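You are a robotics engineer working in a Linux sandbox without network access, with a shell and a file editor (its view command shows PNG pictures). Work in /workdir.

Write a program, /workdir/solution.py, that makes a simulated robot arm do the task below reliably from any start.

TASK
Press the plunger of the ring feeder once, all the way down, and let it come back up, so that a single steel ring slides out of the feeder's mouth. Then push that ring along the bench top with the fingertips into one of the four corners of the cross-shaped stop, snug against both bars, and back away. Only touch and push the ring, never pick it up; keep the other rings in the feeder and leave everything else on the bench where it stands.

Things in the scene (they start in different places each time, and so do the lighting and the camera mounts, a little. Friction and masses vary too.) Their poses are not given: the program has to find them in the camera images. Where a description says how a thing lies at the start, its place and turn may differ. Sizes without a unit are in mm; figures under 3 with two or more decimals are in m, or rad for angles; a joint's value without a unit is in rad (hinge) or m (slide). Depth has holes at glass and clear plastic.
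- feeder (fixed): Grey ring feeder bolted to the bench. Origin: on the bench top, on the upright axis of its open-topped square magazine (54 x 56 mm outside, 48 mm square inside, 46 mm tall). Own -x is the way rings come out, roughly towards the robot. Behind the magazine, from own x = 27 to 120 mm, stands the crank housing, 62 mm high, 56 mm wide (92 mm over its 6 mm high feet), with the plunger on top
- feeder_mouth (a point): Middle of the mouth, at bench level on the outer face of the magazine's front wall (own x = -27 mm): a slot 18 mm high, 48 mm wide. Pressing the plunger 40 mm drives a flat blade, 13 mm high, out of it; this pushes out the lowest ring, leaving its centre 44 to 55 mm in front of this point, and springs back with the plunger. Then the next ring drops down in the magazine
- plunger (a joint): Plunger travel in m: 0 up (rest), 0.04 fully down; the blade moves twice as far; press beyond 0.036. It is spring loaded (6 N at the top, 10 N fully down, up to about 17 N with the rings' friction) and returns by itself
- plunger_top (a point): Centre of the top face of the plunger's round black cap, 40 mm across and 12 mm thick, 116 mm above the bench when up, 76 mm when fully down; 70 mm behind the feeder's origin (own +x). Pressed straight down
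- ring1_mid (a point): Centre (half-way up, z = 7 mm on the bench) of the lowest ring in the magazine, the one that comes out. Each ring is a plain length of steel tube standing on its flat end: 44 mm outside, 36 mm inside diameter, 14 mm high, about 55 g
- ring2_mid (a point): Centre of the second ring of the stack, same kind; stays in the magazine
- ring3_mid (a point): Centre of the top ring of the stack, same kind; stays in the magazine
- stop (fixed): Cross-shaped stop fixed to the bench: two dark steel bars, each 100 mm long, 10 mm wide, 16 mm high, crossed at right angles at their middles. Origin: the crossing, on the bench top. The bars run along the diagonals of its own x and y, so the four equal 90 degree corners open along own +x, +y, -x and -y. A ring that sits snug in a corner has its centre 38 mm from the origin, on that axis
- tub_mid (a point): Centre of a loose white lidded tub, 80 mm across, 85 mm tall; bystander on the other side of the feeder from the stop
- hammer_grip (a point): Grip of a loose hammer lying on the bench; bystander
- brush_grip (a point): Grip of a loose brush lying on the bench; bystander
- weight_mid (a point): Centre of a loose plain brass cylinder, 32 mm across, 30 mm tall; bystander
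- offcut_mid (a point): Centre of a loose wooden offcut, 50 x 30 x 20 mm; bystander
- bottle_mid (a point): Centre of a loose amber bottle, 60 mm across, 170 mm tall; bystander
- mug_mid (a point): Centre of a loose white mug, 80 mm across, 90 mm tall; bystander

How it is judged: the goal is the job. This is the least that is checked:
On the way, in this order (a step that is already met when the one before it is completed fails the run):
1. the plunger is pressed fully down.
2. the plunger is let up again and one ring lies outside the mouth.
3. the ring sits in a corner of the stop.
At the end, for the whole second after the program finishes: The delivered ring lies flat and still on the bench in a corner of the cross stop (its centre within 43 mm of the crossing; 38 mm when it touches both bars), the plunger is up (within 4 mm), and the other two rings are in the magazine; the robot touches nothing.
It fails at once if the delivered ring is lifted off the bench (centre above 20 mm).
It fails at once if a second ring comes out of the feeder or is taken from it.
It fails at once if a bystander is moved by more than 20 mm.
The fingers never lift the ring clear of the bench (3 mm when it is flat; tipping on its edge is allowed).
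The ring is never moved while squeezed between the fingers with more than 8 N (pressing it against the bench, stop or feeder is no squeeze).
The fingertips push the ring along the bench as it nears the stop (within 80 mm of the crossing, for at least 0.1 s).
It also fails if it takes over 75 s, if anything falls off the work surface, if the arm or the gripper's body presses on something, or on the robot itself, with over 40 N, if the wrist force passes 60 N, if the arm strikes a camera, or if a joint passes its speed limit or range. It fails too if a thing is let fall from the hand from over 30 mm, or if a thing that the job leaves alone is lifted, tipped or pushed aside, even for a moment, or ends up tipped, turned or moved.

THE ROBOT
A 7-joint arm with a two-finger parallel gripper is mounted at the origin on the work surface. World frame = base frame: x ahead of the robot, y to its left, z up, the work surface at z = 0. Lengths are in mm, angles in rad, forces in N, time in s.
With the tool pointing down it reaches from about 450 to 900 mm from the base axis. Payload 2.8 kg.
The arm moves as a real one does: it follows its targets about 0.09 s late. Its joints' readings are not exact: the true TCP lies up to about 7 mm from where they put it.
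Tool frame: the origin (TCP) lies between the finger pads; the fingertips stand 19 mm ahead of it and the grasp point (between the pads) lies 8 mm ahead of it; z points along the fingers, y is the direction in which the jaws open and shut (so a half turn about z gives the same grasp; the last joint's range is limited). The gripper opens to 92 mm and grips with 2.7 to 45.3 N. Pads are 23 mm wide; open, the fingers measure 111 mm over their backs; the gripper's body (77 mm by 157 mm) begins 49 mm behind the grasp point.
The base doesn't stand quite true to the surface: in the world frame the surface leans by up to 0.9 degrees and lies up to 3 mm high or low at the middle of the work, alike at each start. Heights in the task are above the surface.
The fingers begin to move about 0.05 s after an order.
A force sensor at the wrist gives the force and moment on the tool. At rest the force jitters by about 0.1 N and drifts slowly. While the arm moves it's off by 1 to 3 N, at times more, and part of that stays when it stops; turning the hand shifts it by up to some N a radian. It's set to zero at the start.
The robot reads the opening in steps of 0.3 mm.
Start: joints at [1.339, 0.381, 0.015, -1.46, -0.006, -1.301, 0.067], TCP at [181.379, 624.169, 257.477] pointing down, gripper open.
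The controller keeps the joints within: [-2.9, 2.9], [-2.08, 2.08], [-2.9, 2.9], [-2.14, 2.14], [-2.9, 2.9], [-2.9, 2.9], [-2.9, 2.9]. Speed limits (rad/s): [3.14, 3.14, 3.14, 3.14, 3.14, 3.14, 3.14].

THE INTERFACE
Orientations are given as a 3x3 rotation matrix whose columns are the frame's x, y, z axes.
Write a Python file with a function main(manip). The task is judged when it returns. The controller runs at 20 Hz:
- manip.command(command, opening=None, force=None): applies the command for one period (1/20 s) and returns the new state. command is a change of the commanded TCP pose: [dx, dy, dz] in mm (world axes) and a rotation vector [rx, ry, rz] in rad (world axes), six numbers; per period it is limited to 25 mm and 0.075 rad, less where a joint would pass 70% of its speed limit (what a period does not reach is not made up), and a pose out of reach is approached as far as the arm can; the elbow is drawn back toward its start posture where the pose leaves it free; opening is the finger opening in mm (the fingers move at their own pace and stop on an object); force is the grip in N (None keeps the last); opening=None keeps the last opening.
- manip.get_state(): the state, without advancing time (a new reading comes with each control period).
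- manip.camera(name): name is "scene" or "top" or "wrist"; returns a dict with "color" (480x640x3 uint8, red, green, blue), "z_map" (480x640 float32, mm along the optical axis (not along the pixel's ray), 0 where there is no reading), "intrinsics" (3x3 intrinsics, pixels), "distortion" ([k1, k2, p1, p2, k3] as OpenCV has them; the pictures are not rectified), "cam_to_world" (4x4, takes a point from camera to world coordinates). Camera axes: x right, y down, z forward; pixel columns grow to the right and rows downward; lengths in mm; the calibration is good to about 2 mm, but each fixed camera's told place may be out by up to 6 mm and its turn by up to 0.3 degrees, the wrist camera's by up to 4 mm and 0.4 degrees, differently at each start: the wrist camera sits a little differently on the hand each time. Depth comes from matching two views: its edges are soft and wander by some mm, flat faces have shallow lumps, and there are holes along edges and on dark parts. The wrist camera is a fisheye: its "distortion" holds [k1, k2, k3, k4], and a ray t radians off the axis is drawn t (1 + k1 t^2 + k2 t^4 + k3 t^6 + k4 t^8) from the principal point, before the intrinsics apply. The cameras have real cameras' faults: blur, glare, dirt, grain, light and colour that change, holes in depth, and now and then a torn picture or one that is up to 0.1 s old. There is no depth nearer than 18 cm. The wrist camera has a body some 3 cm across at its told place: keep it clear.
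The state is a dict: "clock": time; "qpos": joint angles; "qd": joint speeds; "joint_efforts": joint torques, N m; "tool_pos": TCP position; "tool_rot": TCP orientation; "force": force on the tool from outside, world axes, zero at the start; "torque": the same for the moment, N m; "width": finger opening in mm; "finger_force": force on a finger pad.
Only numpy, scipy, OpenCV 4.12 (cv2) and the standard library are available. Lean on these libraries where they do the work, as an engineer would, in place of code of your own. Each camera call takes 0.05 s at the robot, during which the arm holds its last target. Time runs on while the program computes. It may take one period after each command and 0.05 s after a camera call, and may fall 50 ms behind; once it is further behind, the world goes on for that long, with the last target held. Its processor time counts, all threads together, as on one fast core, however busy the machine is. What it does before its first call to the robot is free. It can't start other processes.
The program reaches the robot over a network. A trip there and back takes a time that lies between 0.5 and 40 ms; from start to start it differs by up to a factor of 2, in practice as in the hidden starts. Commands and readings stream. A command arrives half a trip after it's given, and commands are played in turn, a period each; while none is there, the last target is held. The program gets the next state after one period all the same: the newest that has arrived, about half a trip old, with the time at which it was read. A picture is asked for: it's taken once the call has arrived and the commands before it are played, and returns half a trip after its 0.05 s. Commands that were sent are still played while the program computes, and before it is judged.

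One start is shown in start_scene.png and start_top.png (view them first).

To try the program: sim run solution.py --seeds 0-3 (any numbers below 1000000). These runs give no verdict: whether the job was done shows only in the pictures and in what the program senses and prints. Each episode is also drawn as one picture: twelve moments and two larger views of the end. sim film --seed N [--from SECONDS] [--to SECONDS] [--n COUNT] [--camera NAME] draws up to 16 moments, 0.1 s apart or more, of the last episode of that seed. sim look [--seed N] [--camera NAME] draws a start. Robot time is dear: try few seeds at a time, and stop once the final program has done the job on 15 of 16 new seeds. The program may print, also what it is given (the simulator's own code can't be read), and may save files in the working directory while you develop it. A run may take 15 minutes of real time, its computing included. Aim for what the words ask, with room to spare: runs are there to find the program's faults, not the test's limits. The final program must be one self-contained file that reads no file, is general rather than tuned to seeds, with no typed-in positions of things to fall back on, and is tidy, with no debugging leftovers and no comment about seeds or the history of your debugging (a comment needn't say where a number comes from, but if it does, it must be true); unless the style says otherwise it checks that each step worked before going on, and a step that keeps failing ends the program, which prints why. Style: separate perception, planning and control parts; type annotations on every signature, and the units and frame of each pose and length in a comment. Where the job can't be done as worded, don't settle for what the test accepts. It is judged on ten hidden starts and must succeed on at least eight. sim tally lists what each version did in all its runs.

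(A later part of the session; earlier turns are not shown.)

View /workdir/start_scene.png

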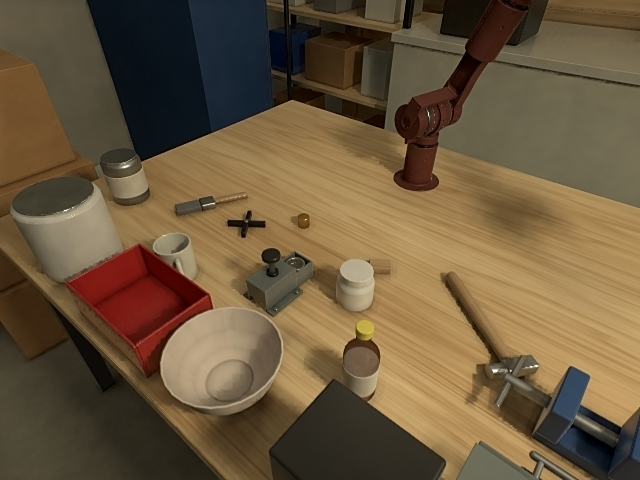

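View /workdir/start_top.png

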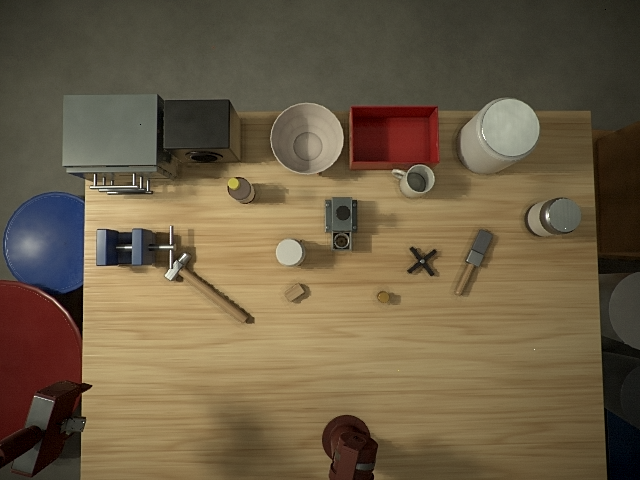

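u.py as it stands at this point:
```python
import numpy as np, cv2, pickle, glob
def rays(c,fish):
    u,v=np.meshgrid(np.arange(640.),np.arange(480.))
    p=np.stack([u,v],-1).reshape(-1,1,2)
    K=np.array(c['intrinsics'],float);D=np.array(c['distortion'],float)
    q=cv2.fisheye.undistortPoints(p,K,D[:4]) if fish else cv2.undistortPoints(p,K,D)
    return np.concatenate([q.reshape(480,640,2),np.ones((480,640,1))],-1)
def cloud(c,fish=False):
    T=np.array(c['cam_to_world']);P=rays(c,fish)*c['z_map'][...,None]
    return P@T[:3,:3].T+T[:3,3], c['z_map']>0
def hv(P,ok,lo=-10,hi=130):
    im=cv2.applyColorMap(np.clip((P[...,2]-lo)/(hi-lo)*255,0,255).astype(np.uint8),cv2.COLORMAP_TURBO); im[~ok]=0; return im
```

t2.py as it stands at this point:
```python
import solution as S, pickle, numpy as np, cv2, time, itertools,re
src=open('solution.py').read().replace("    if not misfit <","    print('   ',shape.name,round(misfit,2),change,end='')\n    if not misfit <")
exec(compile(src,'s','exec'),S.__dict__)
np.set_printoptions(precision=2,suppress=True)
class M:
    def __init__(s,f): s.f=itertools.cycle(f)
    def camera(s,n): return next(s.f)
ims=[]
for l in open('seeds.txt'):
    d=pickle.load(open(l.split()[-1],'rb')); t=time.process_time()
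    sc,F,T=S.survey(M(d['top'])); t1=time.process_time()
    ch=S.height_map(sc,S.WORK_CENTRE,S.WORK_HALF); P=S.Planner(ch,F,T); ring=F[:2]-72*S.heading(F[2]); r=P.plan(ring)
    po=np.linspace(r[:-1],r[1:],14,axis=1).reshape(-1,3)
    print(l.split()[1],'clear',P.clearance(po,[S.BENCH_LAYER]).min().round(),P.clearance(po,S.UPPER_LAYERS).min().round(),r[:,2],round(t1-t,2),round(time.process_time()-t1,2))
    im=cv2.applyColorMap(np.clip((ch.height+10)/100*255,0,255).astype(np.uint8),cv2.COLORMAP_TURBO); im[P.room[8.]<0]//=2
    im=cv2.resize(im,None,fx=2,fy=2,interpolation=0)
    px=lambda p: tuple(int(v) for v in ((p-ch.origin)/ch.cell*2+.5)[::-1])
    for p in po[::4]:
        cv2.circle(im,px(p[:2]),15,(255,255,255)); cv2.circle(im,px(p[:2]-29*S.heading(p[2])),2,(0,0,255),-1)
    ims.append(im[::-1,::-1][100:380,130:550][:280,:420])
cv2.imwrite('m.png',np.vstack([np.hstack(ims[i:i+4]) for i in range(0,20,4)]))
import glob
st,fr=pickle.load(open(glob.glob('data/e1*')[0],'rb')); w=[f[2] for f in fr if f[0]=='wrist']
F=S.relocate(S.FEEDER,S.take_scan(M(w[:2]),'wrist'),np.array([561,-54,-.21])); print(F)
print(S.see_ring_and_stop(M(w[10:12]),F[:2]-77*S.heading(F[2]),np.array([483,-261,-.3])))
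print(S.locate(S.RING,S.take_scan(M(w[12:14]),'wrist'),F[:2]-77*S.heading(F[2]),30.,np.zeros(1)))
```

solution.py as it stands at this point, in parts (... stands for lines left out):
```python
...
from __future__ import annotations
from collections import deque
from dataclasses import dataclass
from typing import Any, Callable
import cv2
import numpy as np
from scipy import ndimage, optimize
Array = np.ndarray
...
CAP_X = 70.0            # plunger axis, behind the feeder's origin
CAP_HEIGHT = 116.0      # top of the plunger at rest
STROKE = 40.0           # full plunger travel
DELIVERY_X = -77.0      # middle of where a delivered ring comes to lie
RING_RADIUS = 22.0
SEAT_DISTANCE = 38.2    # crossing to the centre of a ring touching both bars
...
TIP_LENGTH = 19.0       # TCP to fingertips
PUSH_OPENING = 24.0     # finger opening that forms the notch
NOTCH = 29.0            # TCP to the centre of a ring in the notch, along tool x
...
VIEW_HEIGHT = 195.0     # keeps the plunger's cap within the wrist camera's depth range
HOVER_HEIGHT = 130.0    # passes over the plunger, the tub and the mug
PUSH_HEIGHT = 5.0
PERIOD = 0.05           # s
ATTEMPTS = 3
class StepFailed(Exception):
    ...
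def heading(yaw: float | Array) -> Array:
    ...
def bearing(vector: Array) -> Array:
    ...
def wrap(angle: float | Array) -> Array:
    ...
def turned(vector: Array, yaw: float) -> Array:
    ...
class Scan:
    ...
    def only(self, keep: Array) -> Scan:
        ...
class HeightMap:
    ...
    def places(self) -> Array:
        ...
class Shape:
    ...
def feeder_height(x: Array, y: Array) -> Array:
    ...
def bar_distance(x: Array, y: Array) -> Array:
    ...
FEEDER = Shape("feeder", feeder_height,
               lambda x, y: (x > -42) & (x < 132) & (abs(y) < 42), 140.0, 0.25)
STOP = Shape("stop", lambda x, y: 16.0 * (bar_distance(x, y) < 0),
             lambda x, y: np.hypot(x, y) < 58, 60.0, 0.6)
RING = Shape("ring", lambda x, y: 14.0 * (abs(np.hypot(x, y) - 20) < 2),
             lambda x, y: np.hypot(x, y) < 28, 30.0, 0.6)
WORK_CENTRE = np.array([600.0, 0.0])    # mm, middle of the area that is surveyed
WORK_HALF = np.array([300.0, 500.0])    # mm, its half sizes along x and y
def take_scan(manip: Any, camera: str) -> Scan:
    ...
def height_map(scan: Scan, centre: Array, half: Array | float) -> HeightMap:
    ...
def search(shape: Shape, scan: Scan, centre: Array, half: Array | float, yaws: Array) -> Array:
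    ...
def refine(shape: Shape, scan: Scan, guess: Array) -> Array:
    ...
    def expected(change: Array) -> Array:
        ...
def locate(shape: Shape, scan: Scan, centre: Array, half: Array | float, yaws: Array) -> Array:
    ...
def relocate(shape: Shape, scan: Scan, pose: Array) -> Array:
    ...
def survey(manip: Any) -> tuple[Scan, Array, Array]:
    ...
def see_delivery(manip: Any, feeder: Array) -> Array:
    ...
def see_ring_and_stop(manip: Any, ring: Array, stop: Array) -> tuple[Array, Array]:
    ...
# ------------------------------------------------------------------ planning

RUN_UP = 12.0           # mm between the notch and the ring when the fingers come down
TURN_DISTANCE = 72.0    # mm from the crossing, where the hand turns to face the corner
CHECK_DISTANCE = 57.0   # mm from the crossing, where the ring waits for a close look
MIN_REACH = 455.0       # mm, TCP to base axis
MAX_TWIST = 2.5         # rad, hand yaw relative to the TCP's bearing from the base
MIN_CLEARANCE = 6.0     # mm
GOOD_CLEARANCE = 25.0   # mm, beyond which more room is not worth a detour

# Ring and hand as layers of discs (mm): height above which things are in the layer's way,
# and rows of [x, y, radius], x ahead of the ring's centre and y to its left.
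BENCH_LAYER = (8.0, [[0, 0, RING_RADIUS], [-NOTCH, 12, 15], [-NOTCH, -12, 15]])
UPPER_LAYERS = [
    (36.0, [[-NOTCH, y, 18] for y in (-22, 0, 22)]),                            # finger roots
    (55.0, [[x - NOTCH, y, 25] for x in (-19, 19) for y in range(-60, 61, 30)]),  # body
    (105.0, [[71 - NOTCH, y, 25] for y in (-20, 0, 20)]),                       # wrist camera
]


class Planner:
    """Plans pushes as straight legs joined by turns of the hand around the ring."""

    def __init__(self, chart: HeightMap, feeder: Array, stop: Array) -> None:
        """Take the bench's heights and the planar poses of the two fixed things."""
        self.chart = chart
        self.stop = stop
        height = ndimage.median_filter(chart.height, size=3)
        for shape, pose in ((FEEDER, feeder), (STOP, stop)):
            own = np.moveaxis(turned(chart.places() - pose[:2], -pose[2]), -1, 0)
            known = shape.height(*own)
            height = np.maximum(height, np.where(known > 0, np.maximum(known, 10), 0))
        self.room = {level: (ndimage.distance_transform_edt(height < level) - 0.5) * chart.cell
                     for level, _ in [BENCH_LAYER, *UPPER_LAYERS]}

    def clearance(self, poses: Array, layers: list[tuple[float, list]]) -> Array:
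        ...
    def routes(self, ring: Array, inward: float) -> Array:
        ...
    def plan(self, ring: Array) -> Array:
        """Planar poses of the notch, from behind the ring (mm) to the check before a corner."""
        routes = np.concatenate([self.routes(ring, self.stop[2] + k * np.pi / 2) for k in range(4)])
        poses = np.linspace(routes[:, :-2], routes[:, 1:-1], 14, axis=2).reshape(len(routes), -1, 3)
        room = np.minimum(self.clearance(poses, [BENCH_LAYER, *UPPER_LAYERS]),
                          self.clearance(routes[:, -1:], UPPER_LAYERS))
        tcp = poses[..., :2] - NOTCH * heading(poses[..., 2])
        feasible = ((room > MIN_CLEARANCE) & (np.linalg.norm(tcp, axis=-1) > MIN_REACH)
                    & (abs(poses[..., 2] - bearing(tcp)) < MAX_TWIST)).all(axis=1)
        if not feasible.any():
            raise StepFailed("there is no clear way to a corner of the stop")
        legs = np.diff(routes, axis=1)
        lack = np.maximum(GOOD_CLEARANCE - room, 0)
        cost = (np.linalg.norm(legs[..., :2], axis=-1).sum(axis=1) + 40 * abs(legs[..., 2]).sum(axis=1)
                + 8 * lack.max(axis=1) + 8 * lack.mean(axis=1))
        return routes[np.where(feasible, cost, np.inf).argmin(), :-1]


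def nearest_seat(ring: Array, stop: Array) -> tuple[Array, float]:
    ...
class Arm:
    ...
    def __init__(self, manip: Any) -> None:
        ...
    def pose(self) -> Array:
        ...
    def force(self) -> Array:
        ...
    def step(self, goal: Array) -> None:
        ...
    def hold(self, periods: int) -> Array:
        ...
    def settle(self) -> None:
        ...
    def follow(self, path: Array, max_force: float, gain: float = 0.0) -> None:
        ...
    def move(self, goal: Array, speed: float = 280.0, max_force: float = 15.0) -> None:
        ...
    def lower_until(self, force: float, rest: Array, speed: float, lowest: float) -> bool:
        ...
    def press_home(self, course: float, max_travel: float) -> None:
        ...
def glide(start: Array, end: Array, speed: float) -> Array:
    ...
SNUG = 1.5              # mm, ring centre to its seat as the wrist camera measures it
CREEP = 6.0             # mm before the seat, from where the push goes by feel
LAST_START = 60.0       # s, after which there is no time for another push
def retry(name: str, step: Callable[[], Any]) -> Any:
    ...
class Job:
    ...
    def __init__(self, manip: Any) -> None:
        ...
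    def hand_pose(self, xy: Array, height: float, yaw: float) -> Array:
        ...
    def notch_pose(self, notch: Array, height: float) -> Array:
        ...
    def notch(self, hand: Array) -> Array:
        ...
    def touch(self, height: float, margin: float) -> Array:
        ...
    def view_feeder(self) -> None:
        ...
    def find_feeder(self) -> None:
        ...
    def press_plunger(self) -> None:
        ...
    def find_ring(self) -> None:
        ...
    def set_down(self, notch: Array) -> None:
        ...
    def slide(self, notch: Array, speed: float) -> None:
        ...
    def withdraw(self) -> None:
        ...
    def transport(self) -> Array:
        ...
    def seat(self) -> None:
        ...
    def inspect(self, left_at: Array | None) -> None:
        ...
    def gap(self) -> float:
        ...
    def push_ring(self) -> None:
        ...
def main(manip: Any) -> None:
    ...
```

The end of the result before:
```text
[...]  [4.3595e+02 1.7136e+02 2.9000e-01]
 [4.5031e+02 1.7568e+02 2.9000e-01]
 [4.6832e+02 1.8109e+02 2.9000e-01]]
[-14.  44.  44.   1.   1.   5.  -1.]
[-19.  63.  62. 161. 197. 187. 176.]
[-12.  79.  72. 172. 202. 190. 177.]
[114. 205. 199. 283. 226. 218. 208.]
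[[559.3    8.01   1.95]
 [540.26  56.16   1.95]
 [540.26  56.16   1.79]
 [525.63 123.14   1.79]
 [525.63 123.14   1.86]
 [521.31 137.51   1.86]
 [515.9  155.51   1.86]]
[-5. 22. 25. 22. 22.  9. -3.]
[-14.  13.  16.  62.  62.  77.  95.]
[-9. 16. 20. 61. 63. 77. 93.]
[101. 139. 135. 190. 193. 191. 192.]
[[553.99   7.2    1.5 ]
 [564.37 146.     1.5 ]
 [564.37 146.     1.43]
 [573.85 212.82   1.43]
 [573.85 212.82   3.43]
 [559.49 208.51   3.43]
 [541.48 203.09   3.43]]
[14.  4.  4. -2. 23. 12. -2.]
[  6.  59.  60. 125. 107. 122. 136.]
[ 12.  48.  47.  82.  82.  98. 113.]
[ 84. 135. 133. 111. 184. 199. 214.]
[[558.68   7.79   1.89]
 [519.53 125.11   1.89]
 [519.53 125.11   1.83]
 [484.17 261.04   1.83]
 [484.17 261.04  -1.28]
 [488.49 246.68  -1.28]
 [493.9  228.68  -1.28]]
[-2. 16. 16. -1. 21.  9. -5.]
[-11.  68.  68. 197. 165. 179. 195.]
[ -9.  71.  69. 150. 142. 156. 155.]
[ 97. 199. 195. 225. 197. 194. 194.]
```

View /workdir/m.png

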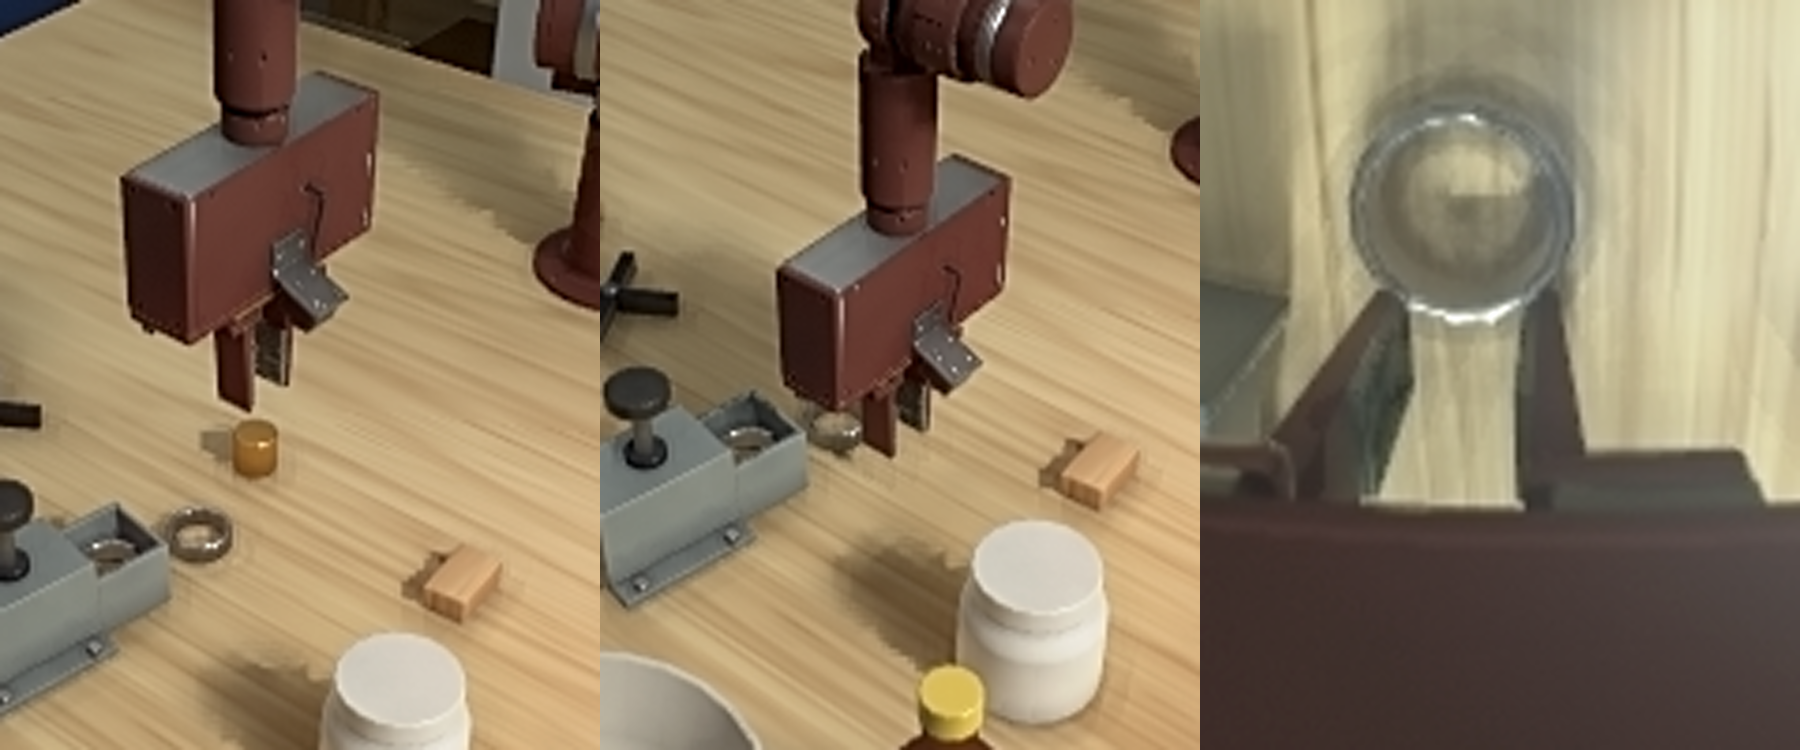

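```bash
cd /workdir; cat > t4.py <<'E'
from u import *
st,fr=pickle.load(open(glob.glob('data/e1*')[0],'rb'))
rows=[]
L=[f for f in fr if f[0]=='scene']
d=pickle.load(open(glob.glob('data/c1*')[0],'rb')); L.append(('top',d['s'],d['top'][0]))
for n,s,c in L:
    P,ok=cloud(c); Q=(P[ok]-s['tool_pos'])@s['tool_rot']; col=c['color'][ok][:,::-1]
    h=19-Q[:,2]; m=(abs(Q[:,0])<120)&(abs(Q[:,1])<90)&(h>0)&(h<220); r=[]
    for a in (0,1):
        im=np.full((690,480,3),255,np.uint8)
        for g in range(-120,240,20):
            cv2.line(im,(240+2*g,0),(240+2*g,690),(220,220,220) if g else (0,0,255)); cv2.line(im,(0,680-3*g),(480,680-3*g),(220,220,220)); cv2.putText(im,str(g),(0,680-3*g),0,.4,(0,0,0))
        for q,hh,k in zip(Q[m],h[m],col[m]): cv2.circle(im,(int(240+2*q[a]),int(680-3*hh)),2,tuple(int(v) for v in k),-1)
        r.append(im)
    rows.append(np.vstack(r))
cv2.imwrite('m.png',np.hstack(rows))
E
python3 t4.py
```

View /workdir/m.png

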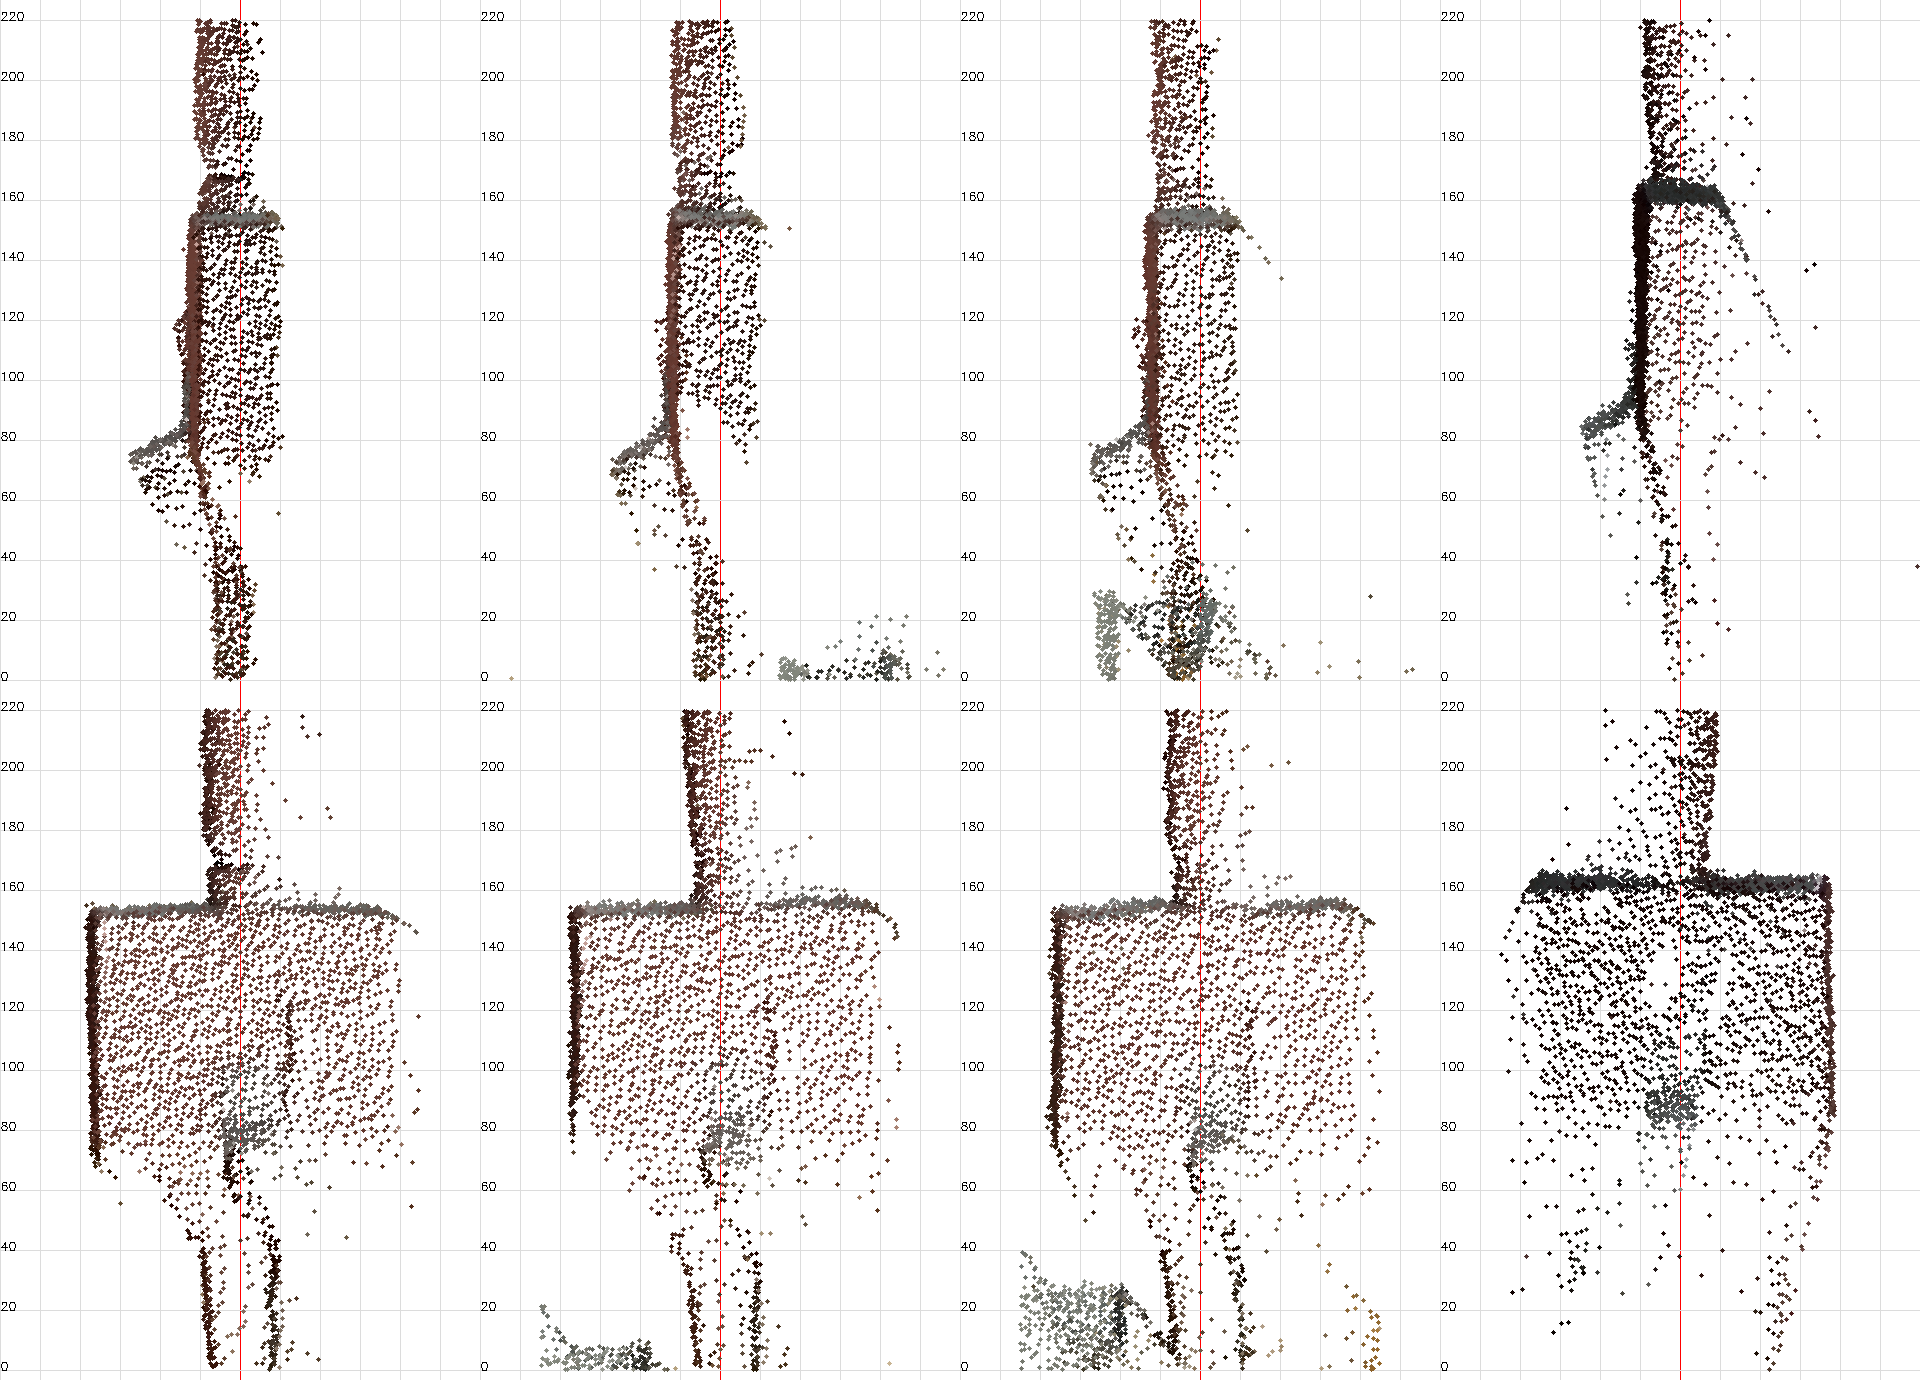

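```bash
cd /workdir; python3 - <<'E'
s=open('solution.py').read()
a=s.index("BENCH_LAYER = ("); b=s.index("class Planner")
s=s[:a]+'''BENCH_LAYER = (8.0, [[0, 0, RING_RADIUS],
                     *([x - NOTCH, y, 11] for x in (-4, 4) for y in (-13, 13))])    # fingers
UPPER_LAYERS = [
    (55.0, [[-38 - NOTCH, 0, 22], *([-NOTCH, y, 26] for y in range(-60, 61, 20))]),  # body
    (105.0, [[71 - NOTCH, y, 25] for y in (-20, 0, 20)]),                           # camera
]


'''+s[b:]
s=s.replace('''        height = ndimage.median_filter(chart.height, size=3)
        for shape, pose in ((FEEDER, feeder), (STOP, stop)):
            own = np.moveaxis(turned(chart.places() - pose[:2], -pose[2]), -1, 0)
            known = shape.height(*own)
            height = np.maximum(height, np.where(known > 0, np.maximum(known, 10), 0))
''','''        fixed = np.maximum(*(
            shape.height(*np.moveaxis(turned(chart.places() - pose[:2], -pose[2]), -1, 0))
            for shape, pose in ((FEEDER, feeder), (STOP, stop))))
        # Fixed things come from their models; all else must not be touched and is drawn larger.
        loose = np.where(ndimage.binary_dilation(fixed > 0, iterations=4), 0, chart.height)
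        loose = ndimage.grey_dilation(ndimage.median_filter(loose, size=3), size=5)
        height = np.maximum(loose, np.where(fixed > 0, np.maximum(fixed, BENCH_LAYER[0]), 0))
''')
s=s.replace("np.linspace(routes[:, :-2], routes[:, 1:-1], 14, axis=2)","np.linspace(routes[:, :-3], routes[:, 1:-2], 16, axis=2)")
s=s.replace("MIN_CLEARANCE = 6.0 ","MIN_CLEARANCE = 5.0 ").replace("GOOD_CLEARANCE = 25.0","GOOD_CLEARANCE = 20.0").replace("8 * lack.max(axis=1) + 8 * lack.mean","10 * lack.max(axis=1) + 10 * lack.mean")
open('solution.py','w').write(s)
E
sed -i 's/np.linspace(r\[:-1\],r\[1:\]/np.linspace(r[:-2],r[1:-1]/' t2.py; python3 t2.py
```

View /workdir/m.png

```text
    feeder 0.03 [-0.5  -1.78  0.48 -0.94]    stop 0.18 [-1.4  -1.16  3.03  0.58]10: clear 17.0 8.0 [1.57 1.57 2.25 2.25 1.86 1.86] 1.33 0.2
    feeder 0.03 [-0.99 -1.25  2.49  0.49]    stop 0.16 [-0.46 -0.41  4.72  0.3 ]
Traceback (most recent call last):
  File "/workdir/t2.py", line 12, in <module>
    ch=S.height_map(sc,S.WORK_CENTRE,S.WORK_HALF); P=S.Planner(ch,F,T); ring=F[:2]-72*S.heading(F[2]); r=P.plan(ring)
                                                                                                         ~~~~~~^^^^^^
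  File "s", line 333, in plan
    legs = np.diff(routes, axis=1)
        ^^^^^^^^^^^^^^^^^^^^^^^^^^
solution.StepFailed: there is no clear way to a corner of the stop
```

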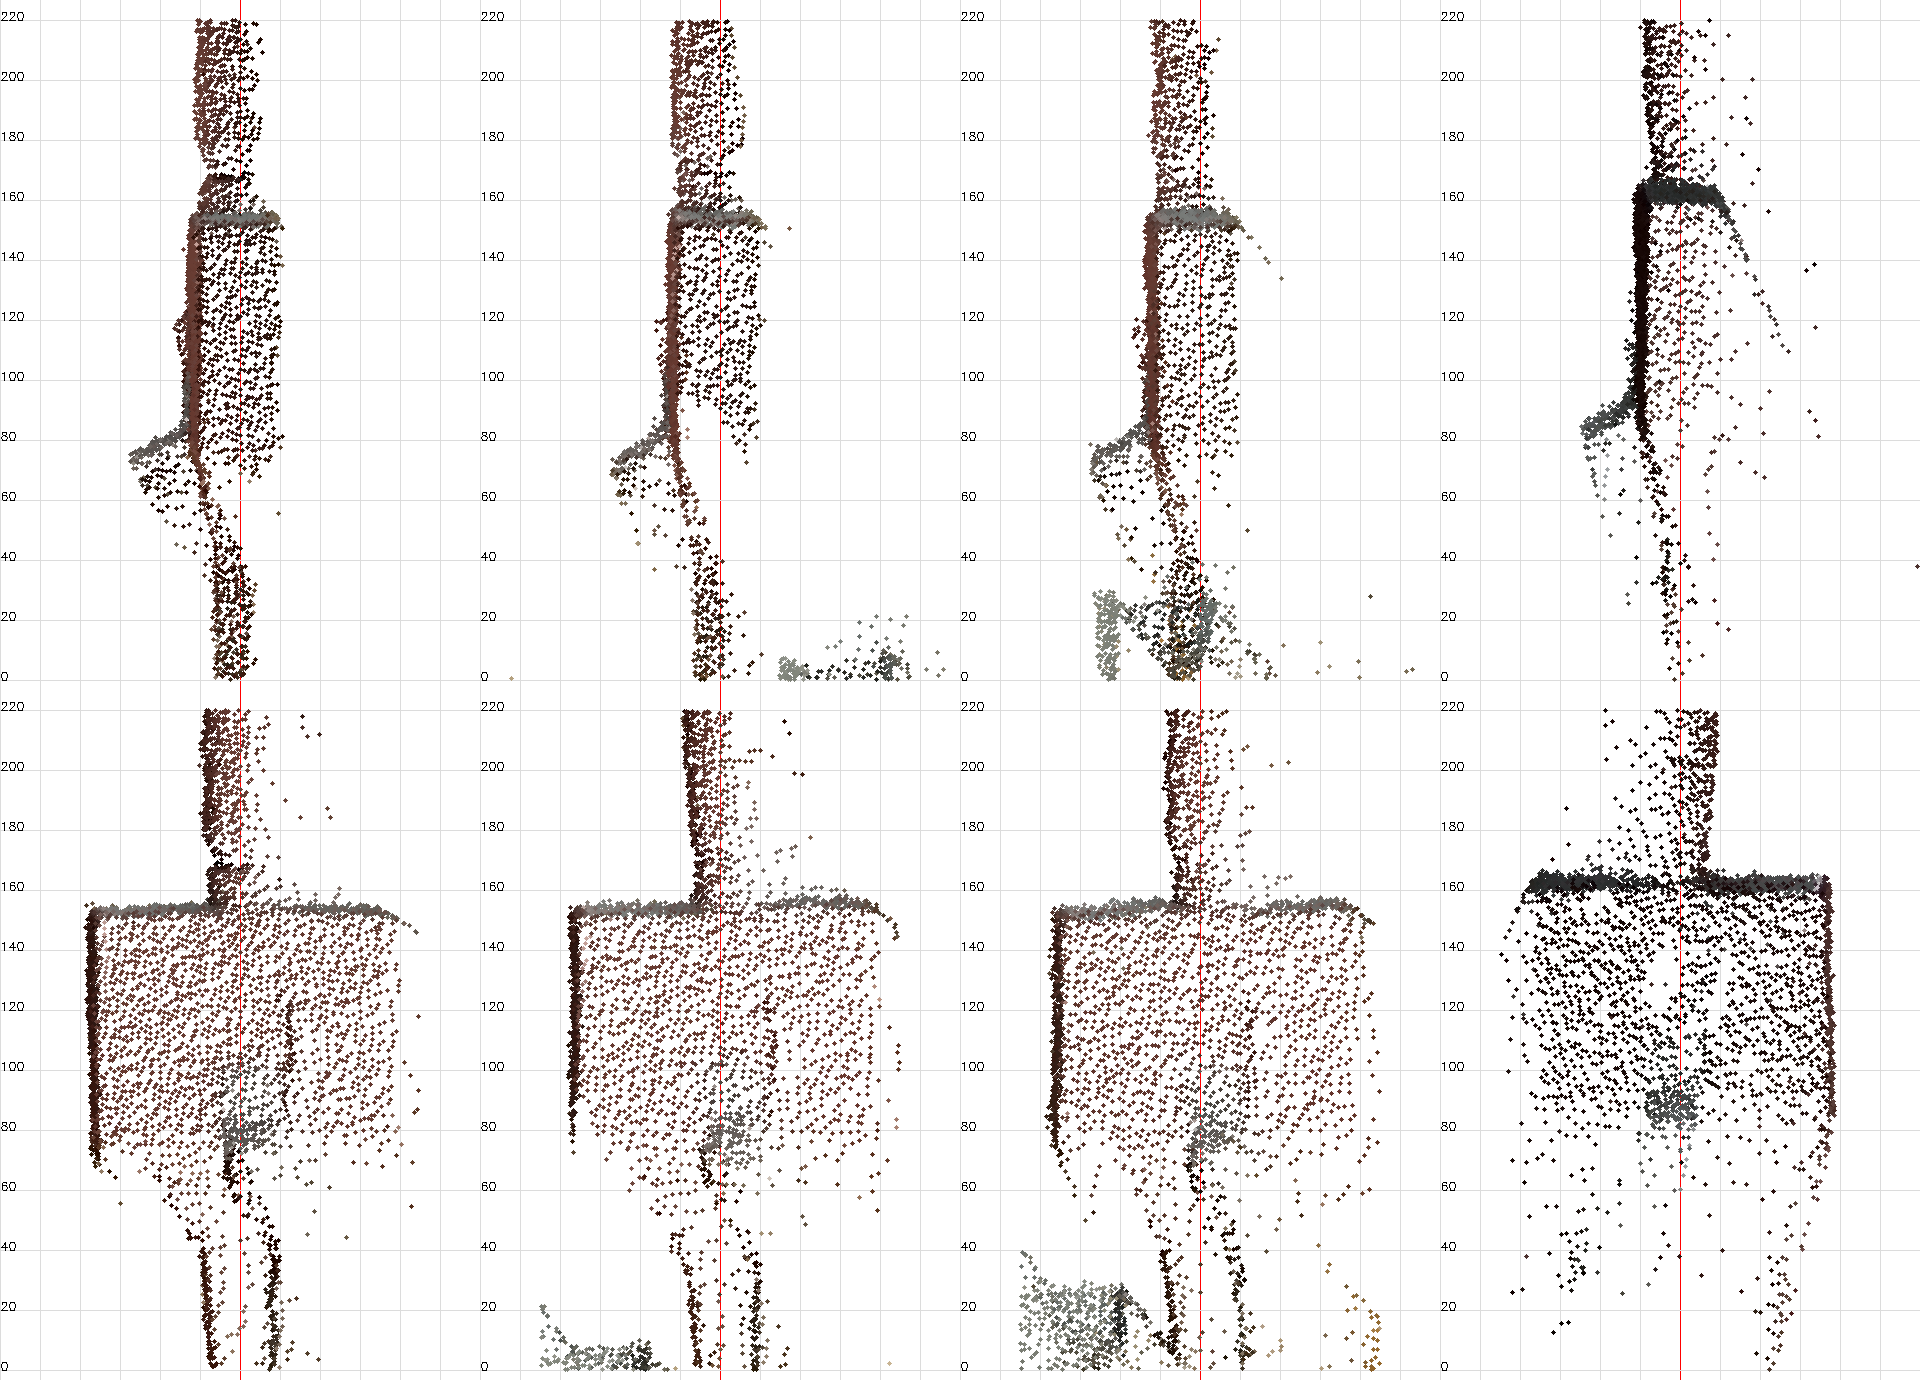

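```bash
cd /workdir; python3 - <<'E'
s=open('solution.py').read()
s=s.replace("""    (55.0, [[-38 - NOTCH, 0, 22], *([-NOTCH, y, 26] for y in range(-60, 61, 20))]),  # body
    (105.0, [[71 - NOTCH, y, 25] for y in (-20, 0, 20)]),                           # camera
""","""    (55.0, [[-38 - NOTCH, 0, 20],                                                   # bracket
            *([x - NOTCH, y, 13] for x in (-10, 10) for y in range(-68, 69, 17))]),  # body
    (105.0, [[71 - NOTCH, y, 25] for y in (-20, 0, 20)]),                           # camera
""")
open('solution.py','w').write(s)
s=open('t2.py').read()
s=s.replace("r=P.plan(ring)","""
    for S.MIN_CLEARANCE in (5,0,-5,-10,-20):
        try: r=P.plan(ring); break
        except S.StepFailed: print('FAIL',end=' ')""").replace("; \n","\n")
open('t2.py','w').write(s)
E
python3 t2.py
```

View /workdir/m.png

```text
    feeder 0.03 [-0.5  -1.78  0.48 -0.94]    stop 0.18 [-1.4  -1.16  3.03  0.58]10: clear 13.0 12.0 [1.56 1.56 2.09 2.09 1.86 1.86] 1.21 0.23
    feeder 0.03 [-0.99 -1.25  2.49  0.49]    stop 0.16 [-0.46 -0.41  4.72  0.3 ]FAIL 11: clear 2.0 14.0 [1.42 1.42 1.71 1.71 1.71 1.71] 1.18 0.39
    feeder 0.03 [-2.38  2.89 -4.42  0.62]    stop 0.13 [-0.7   0.4   0.68  0.08]12: clear 19.0 16.0 [1.78 1.78 1.47 1.47 1.49 1.49] 1.15 0.29
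    feeder 0.03 [ 0.81  2.57 -4.32 -0.34]    stop 0.14 [-1.38 -0.43 -1.32 -0.3 ]FAIL FAIL 13: clear -3.0 0.0 [-2.34 -2.34 -2.28 -2.28 -1.58 -1.58] 1.28 0.62
    feeder 0.03 [-0.64  1.7  -2.79  0.21]    stop 0.14 [ 0.45 -1.45  5.61 -0.1 ]14: clear 17.0 16.0 [-1.76 -1.76 -1.54 -1.54 -0.29 -0.29] 1.18 0.28
    feeder 0.03 [-0.01  1.47 -2.78  0.59]    stop 0.17 [-0.15 -0.23 -2.48 -0.54]15: clear 11.0 6.0 [1.69 1.69 1.87 1.87 1.81 1.81] 1.31 0.28
    feeder 0.03 [-1.73  1.67 -0.57 -0.89]    stop 0.17 [ 0.48  0.85 -3.04  0.21]16: clear 12.0 5.0 [-1.41 -1.41 -1.62 -1.62 -1.78 -1.78] 1.15 0.27
    feeder 0.03 [-0.14  4.82 -6.38  0.22]    stop 0.17 [-1.08  0.8  -3.77  0.39]17: clear 16.0 14.0 [-1.45 -1.45 -0.9  -0.9  -1.61 -1.61] 1.05 0.2
    feeder 0.03 [-0.45  3.31 -4.7   0.2 ]    stop 0.15 [-0.63 -1.07 -3.59 -0.27]18: clear 18.0 14.0 [1.29 1.29 0.7  0.7  1.71 1.71] 1.1 0.2
    feeder 0.03 [ 0.1   0.16 -2.85  0.45]    stop 0.15 [ 1.48 -1.    3.47  0.35]19: clear 17.0 15.0 [1.48 1.48 2.19 2.19 1.95 1.95] 1.08 0.2
    feeder 0.03 [-0.37  1.32  0.55  0.76]    stop 0.17 [-0.07 -0.75 -0.06  0.28]FAIL FAIL FAIL 20: clear 5.0 -8.0 [-1.51 -1.51 -0.88 -0.88 -1.66 -1.66] 1.11 0.67
    feeder 0.03 [ 0.09  0.43 -2.37 -0.09]    stop 0.17 [ 0.94  0.41 -2.09  0.06]FAIL FAIL FAIL FAIL 21: clear -12.0 -17.0 [-1.08 -1.08 -1.88 -1.88 -1.85 -1.85] 1.13 0.87
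    feeder 0.03 [-1.33  2.42 -2.05 -0.38]    stop 0.17 [-0.1   0.44  2.13 -0.1 ]22: clear 19.0 17.0 [-1.54 -1.54 -2.21 -2.21 -1.46 -1.46] 1.24 0.29
    feeder 0.03 [ 0.95  1.33 -3.72 -0.14]    stop 0.15 [-1.64 -1.34  4.75  0.16]23: clear 17.0 15.0 [1.44 1.44 1.32 1.32 1.79 1.79] 1.13 0.26
    feeder 0.04 [ 0.14 -0.84 -0.08  0.42]    stop 0.13 [ 0.43 -0.04 -3.27  0.07]24: clear 17.0 14.0 [1.52 1.52 1.31 1.31 1.71 1.71] 1.22 0.29
    feeder 0.04 [-1.31 -1.9   2.34  0.81]    stop 0.18 [ 0.31  0.45 -3.21  0.47]25: clear 20.0 16.0 [-1.65 -1.65 -1.32 -1.32 -1.69 -1.69] 1.37 0.26
    feeder 0.03 [-0.56 -0.47  2.22 -0.59]    stop 0.17 [-0.3  -1.21 -3.75  0.06]FAIL 26: clear 1.0 3.0 [-2.   -2.   -1.86 -1.86 -0.04 -0.04] 1.2 0.49
    feeder 0.03 [ 0.38 -0.22 -0.9   0.06]    stop 0.17 [-0.71 -0.1   0.73  0.06]27: clear 8.0 6.0 [ 1.81  1.81  1.48  1.48 -0.08 -0.08] 1.29 0.28
    feeder 0.03 [-2.04 -2.78  2.66  0.73]    stop 0.15 [1.68 0.29 2.21 0.53]FAIL 28: clear 7.0 3.0 [-2.19 -2.19 -1.08 -1.08 -1.72 -1.72] 1.29 0.48
    feeder 0.03 [-1.23 -1.56  2.9  -0.01]    stop 0.14 [0.82 0.32 3.28 0.7 ]FAIL FAIL FAIL FAIL FAIL 29: clear 10.0 -8.0 [-2.19 -2.19 -1.08 -1.08 -1.72 -1.72] 1.16 0.86
    feeder 0.02 [-2.03 -0.06 -6.71  0.35][554.29 -54.06  -0.21]
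    stop 0.18 [ 0.7   0.64 -1.09  0.31]    ring 0.19 [-0.21  0.42 -2.7   0.3 ]    stop 0.18 [ 0.    0.   -0.    0.31](array([480.66, -39.73]), array([ 479.83, -258.43,   -0.24]))
    ring 0.14 [-0.93  0.07  4.69  0.37][481.09 -39.69   0.05]
```

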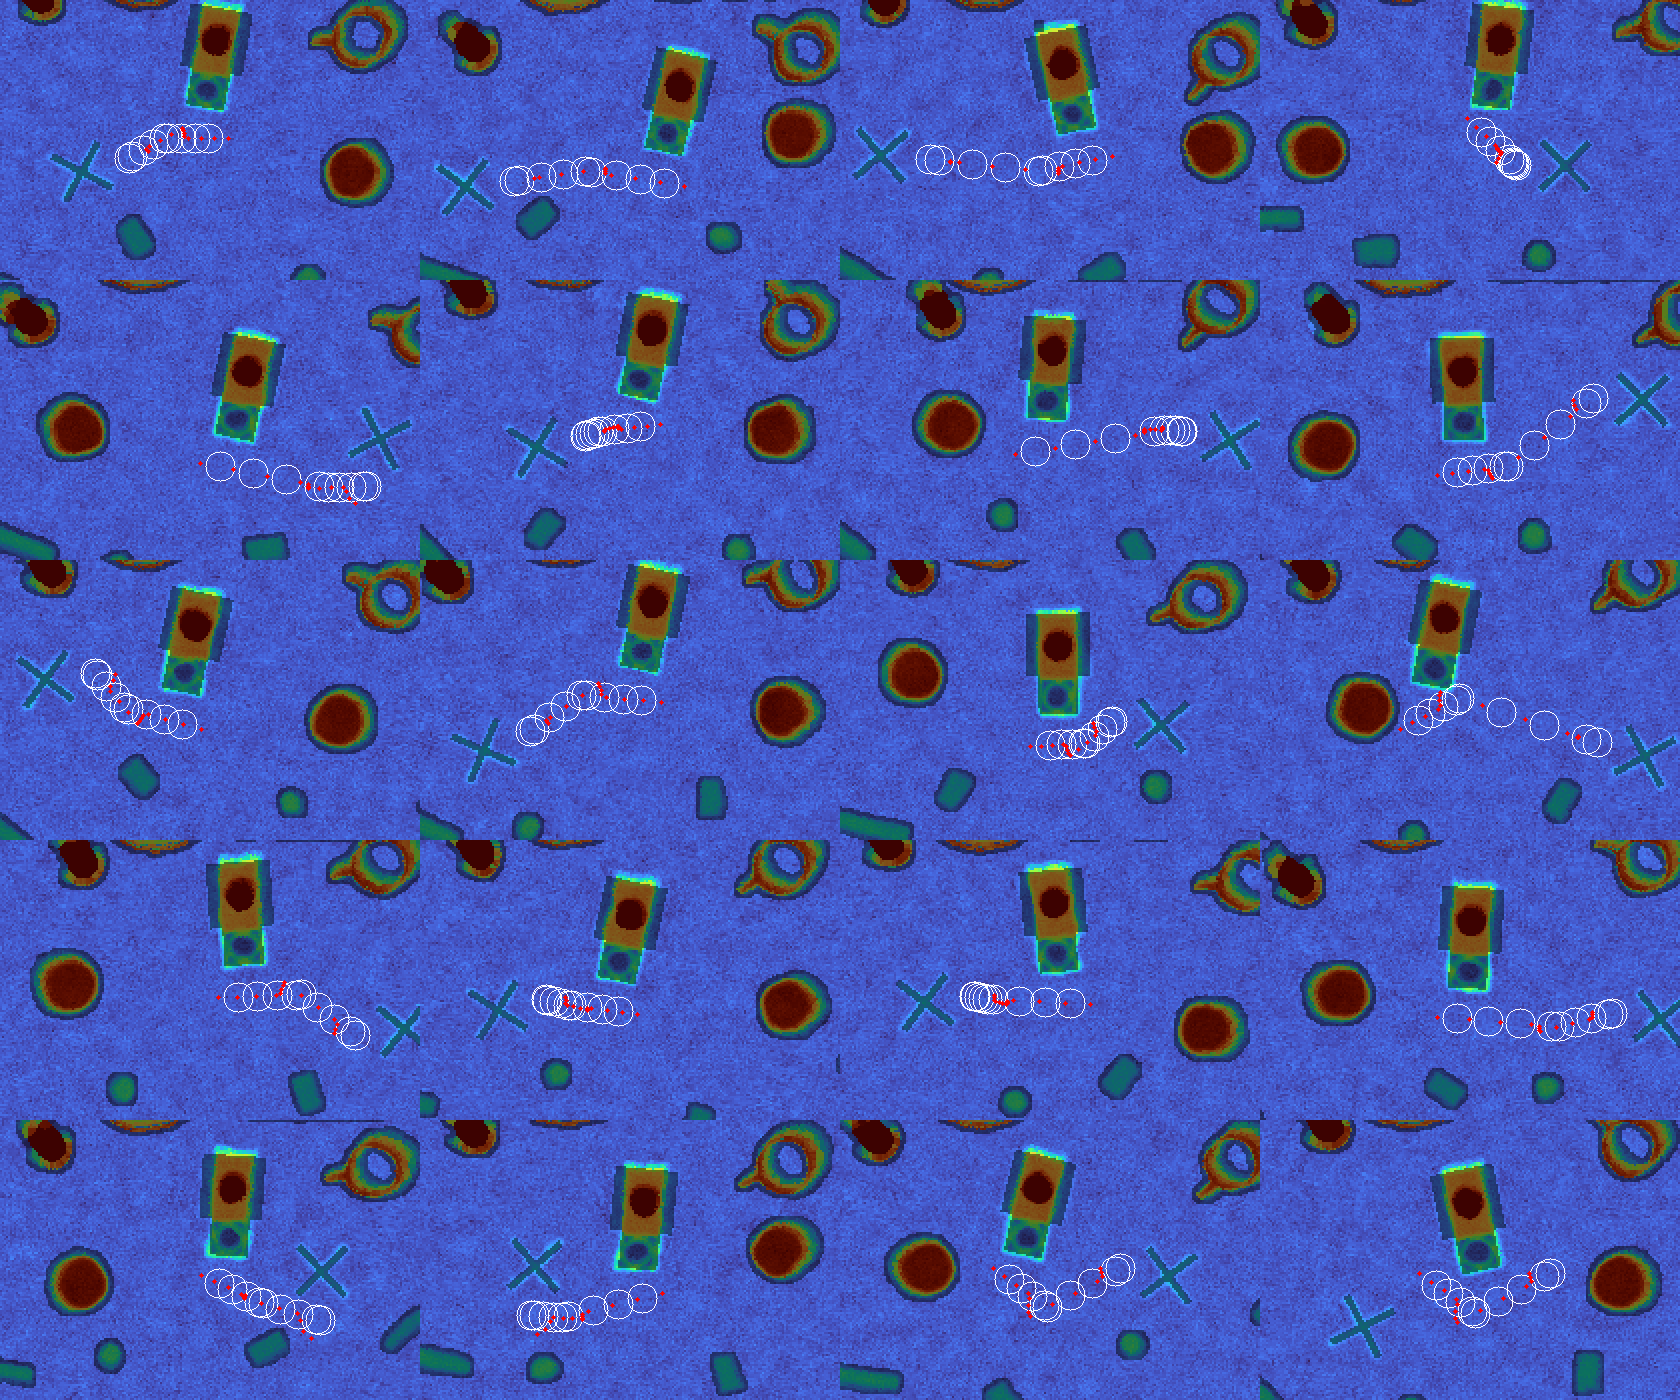

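```bash
cd /workdir; python3 - <<'E'
import pickle,glob,numpy as np
from scipy.optimize import least_squares
from scipy.spatial.transform import Rotation as R
st,fr=pickle.load(open(glob.glob('data/e1*')[0],'rb'))
P=np.array([s['tool_pos'] for c,s in st]);q=np.array([s['qpos'] for c,s in st]);Z=np.array([s['tool_rot'][:,2] for c,s in st])
def res(p):
    W=P-p[0]*Z; return np.linalg.norm(W-[0,0,p[1]],axis=1)-np.sqrt(p[2]**2+p[3]**2+2*p[2]*p[3]*np.cos(q[:,3]))
r=least_squares(res,[300,300,500,430]);p=r.x;print(p,abs(r.fun).max())
d=np.sqrt(p[2]**2+p[3]**2+2*p[2]*p[3]*np.cos(2.14))
for z in (26,150,214): print(z,np.sqrt(d*d-(z+p[0]-p[1])**2))
for (c,s) in st[::12]: print(round(s['clock'],2),s['tool_pos'].round(),s['qpos'].round(2))
E
```

```text
[302.75254504 203.9626221  488.02778372 488.10107847] 13.904003277317429
26 451.7439505635567
150 397.1759005564445
214 349.0094351835038
0.47 [179. 625. 256.] [ 1.34  0.38  0.02 -1.46 -0.01 -1.3   0.07]
1.07 [197. 595. 257.] [ 1.33  0.34 -0.01 -1.52  0.   -1.28  0.09]
1.68 [241. 513. 253.] [ 1.28  0.24 -0.09 -1.66  0.02 -1.24  0.14]
2.27 [303. 397. 249.] [ 1.18  0.12 -0.19 -1.81  0.03 -1.21  0.2 ]
2.88 [374. 266. 244.] [ 1.02  0.06 -0.32 -1.89  0.02 -1.19  0.2 ]
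3.48 [441. 136. 238.] [ 0.8   0.09 -0.43 -1.88  0.04 -1.18  0.15]
4.08 [499.  28. 234.] [ 0.56  0.19 -0.46 -1.79  0.09 -1.18  0.1 ]
4.67 [535. -40. 232.] [ 0.37  0.26 -0.43 -1.71  0.12 -1.19  0.1 ]
5.28 [545. -49. 232.] [ 0.29  0.27 -0.36 -1.7   0.1  -1.19  0.11]
5.97 [540. -51. 171.] [ 0.23  0.3  -0.3  -1.79  0.1  -1.07  0.11]
6.68 [588. -61. 171.] [ 0.15  0.38 -0.23 -1.68  0.1  -1.1   0.1 ]
7.38 [630. -67. 170.] [ 0.09  0.45 -0.17 -1.58  0.08 -1.12  0.1 ]
7.98 [629. -70. 151.] [ 0.06  0.46 -0.14 -1.6   0.07 -1.09  0.11]
8.69 [629. -70. 143.] [ 0.04  0.46 -0.11 -1.62  0.06 -1.07  0.12]
9.29 [629. -70. 133.] [ 0.02  0.47 -0.09 -1.63  0.05 -1.05  0.13]
9.89 [629. -70. 121.] [ 0.01  0.47 -0.07 -1.64  0.04 -1.03  0.13]
10.49 [629. -70. 109.] [-0.    0.48 -0.06 -1.65  0.03 -1.01  0.14]
11.09 [629. -70.  99.] [-0.01  0.49 -0.05 -1.66  0.03 -0.99  0.14]
11.69 [629. -70.  99.] [-0.01  0.49 -0.04 -1.66  0.02 -0.99  0.15]
12.39 [629. -70. 104.] [-0.02  0.49 -0.03 -1.66  0.02 -1.    0.15]
12.99 [629. -70. 137.] [-0.02  0.45 -0.03 -1.63  0.01 -1.06  0.16]
13.59 [629. -69. 161.] [-0.03  0.43 -0.02 -1.61  0.01 -1.1   0.16]
14.19 [629. -69. 164.] [-0.03  0.42 -0.02 -1.61  0.01 -1.11  0.18]
14.79 [590. -48. 166.] [ 0.06  0.36 -0.09 -1.71  0.03 -1.08  0.56]
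15.39 [529. -15. 169.] [ 0.19  0.25 -0.17 -1.84  0.05 -1.05  1.19]
15.99 [488.   6. 172.] [ 0.28  0.18 -0.2  -1.93  0.04 -1.04  1.62]
16.8 [487.   7. 164.] [ 0.28  0.18 -0.19 -1.94  0.04 -1.02  1.65]
17.4 [486.   7. 111.] [ 0.26  0.25 -0.19 -1.99  0.06 -0.9   1.63]
18.11 [486.  12.  50.] [ 0.26  0.34 -0.17 -2.03  0.08 -0.77  1.62]
18.86 [486.  12.  46.] [ 0.26  0.35 -0.17 -2.04  0.08 -0.76  1.62]
19.46 [486.  12.  40.] [ 0.26  0.36 -0.17 -2.04  0.09 -0.75  1.62]
20.06 [486.  12.  34.] [ 0.25  0.37 -0.17 -2.04  0.09 -0.74  1.61]
20.66 [486.  12.  28.] [ 0.25  0.38 -0.17 -2.05  0.09 -0.72  1.61]
21.26 [486.  12.  24.] [ 0.25  0.39 -0.16 -2.05  0.1  -0.71  1.61]
21.86 [485.  12.  27.] [ 0.25  0.38 -0.17 -2.05  0.09 -0.72  1.61]
22.57 [486.   8.  28.] [ 0.25  0.38 -0.17 -2.05  0.09 -0.72  1.6 ]
23.17 [486. -15.  29.] [ 0.21  0.38 -0.17 -2.04  0.1  -0.72  1.56]
23.77 [487. -28.  30.] [ 0.18  0.38 -0.18 -2.04  0.1  -0.73  1.52]
24.47 [487. -30.  31.] [ 0.18  0.38 -0.18 -2.04  0.1  -0.73  1.52]
25.07 [486. -51.  30.] [ 0.14  0.39 -0.18 -2.04  0.1  -0.73  1.47]
25.67 [485. -68.  29.] [ 0.11  0.39 -0.19 -2.03  0.11 -0.73  1.44]
```

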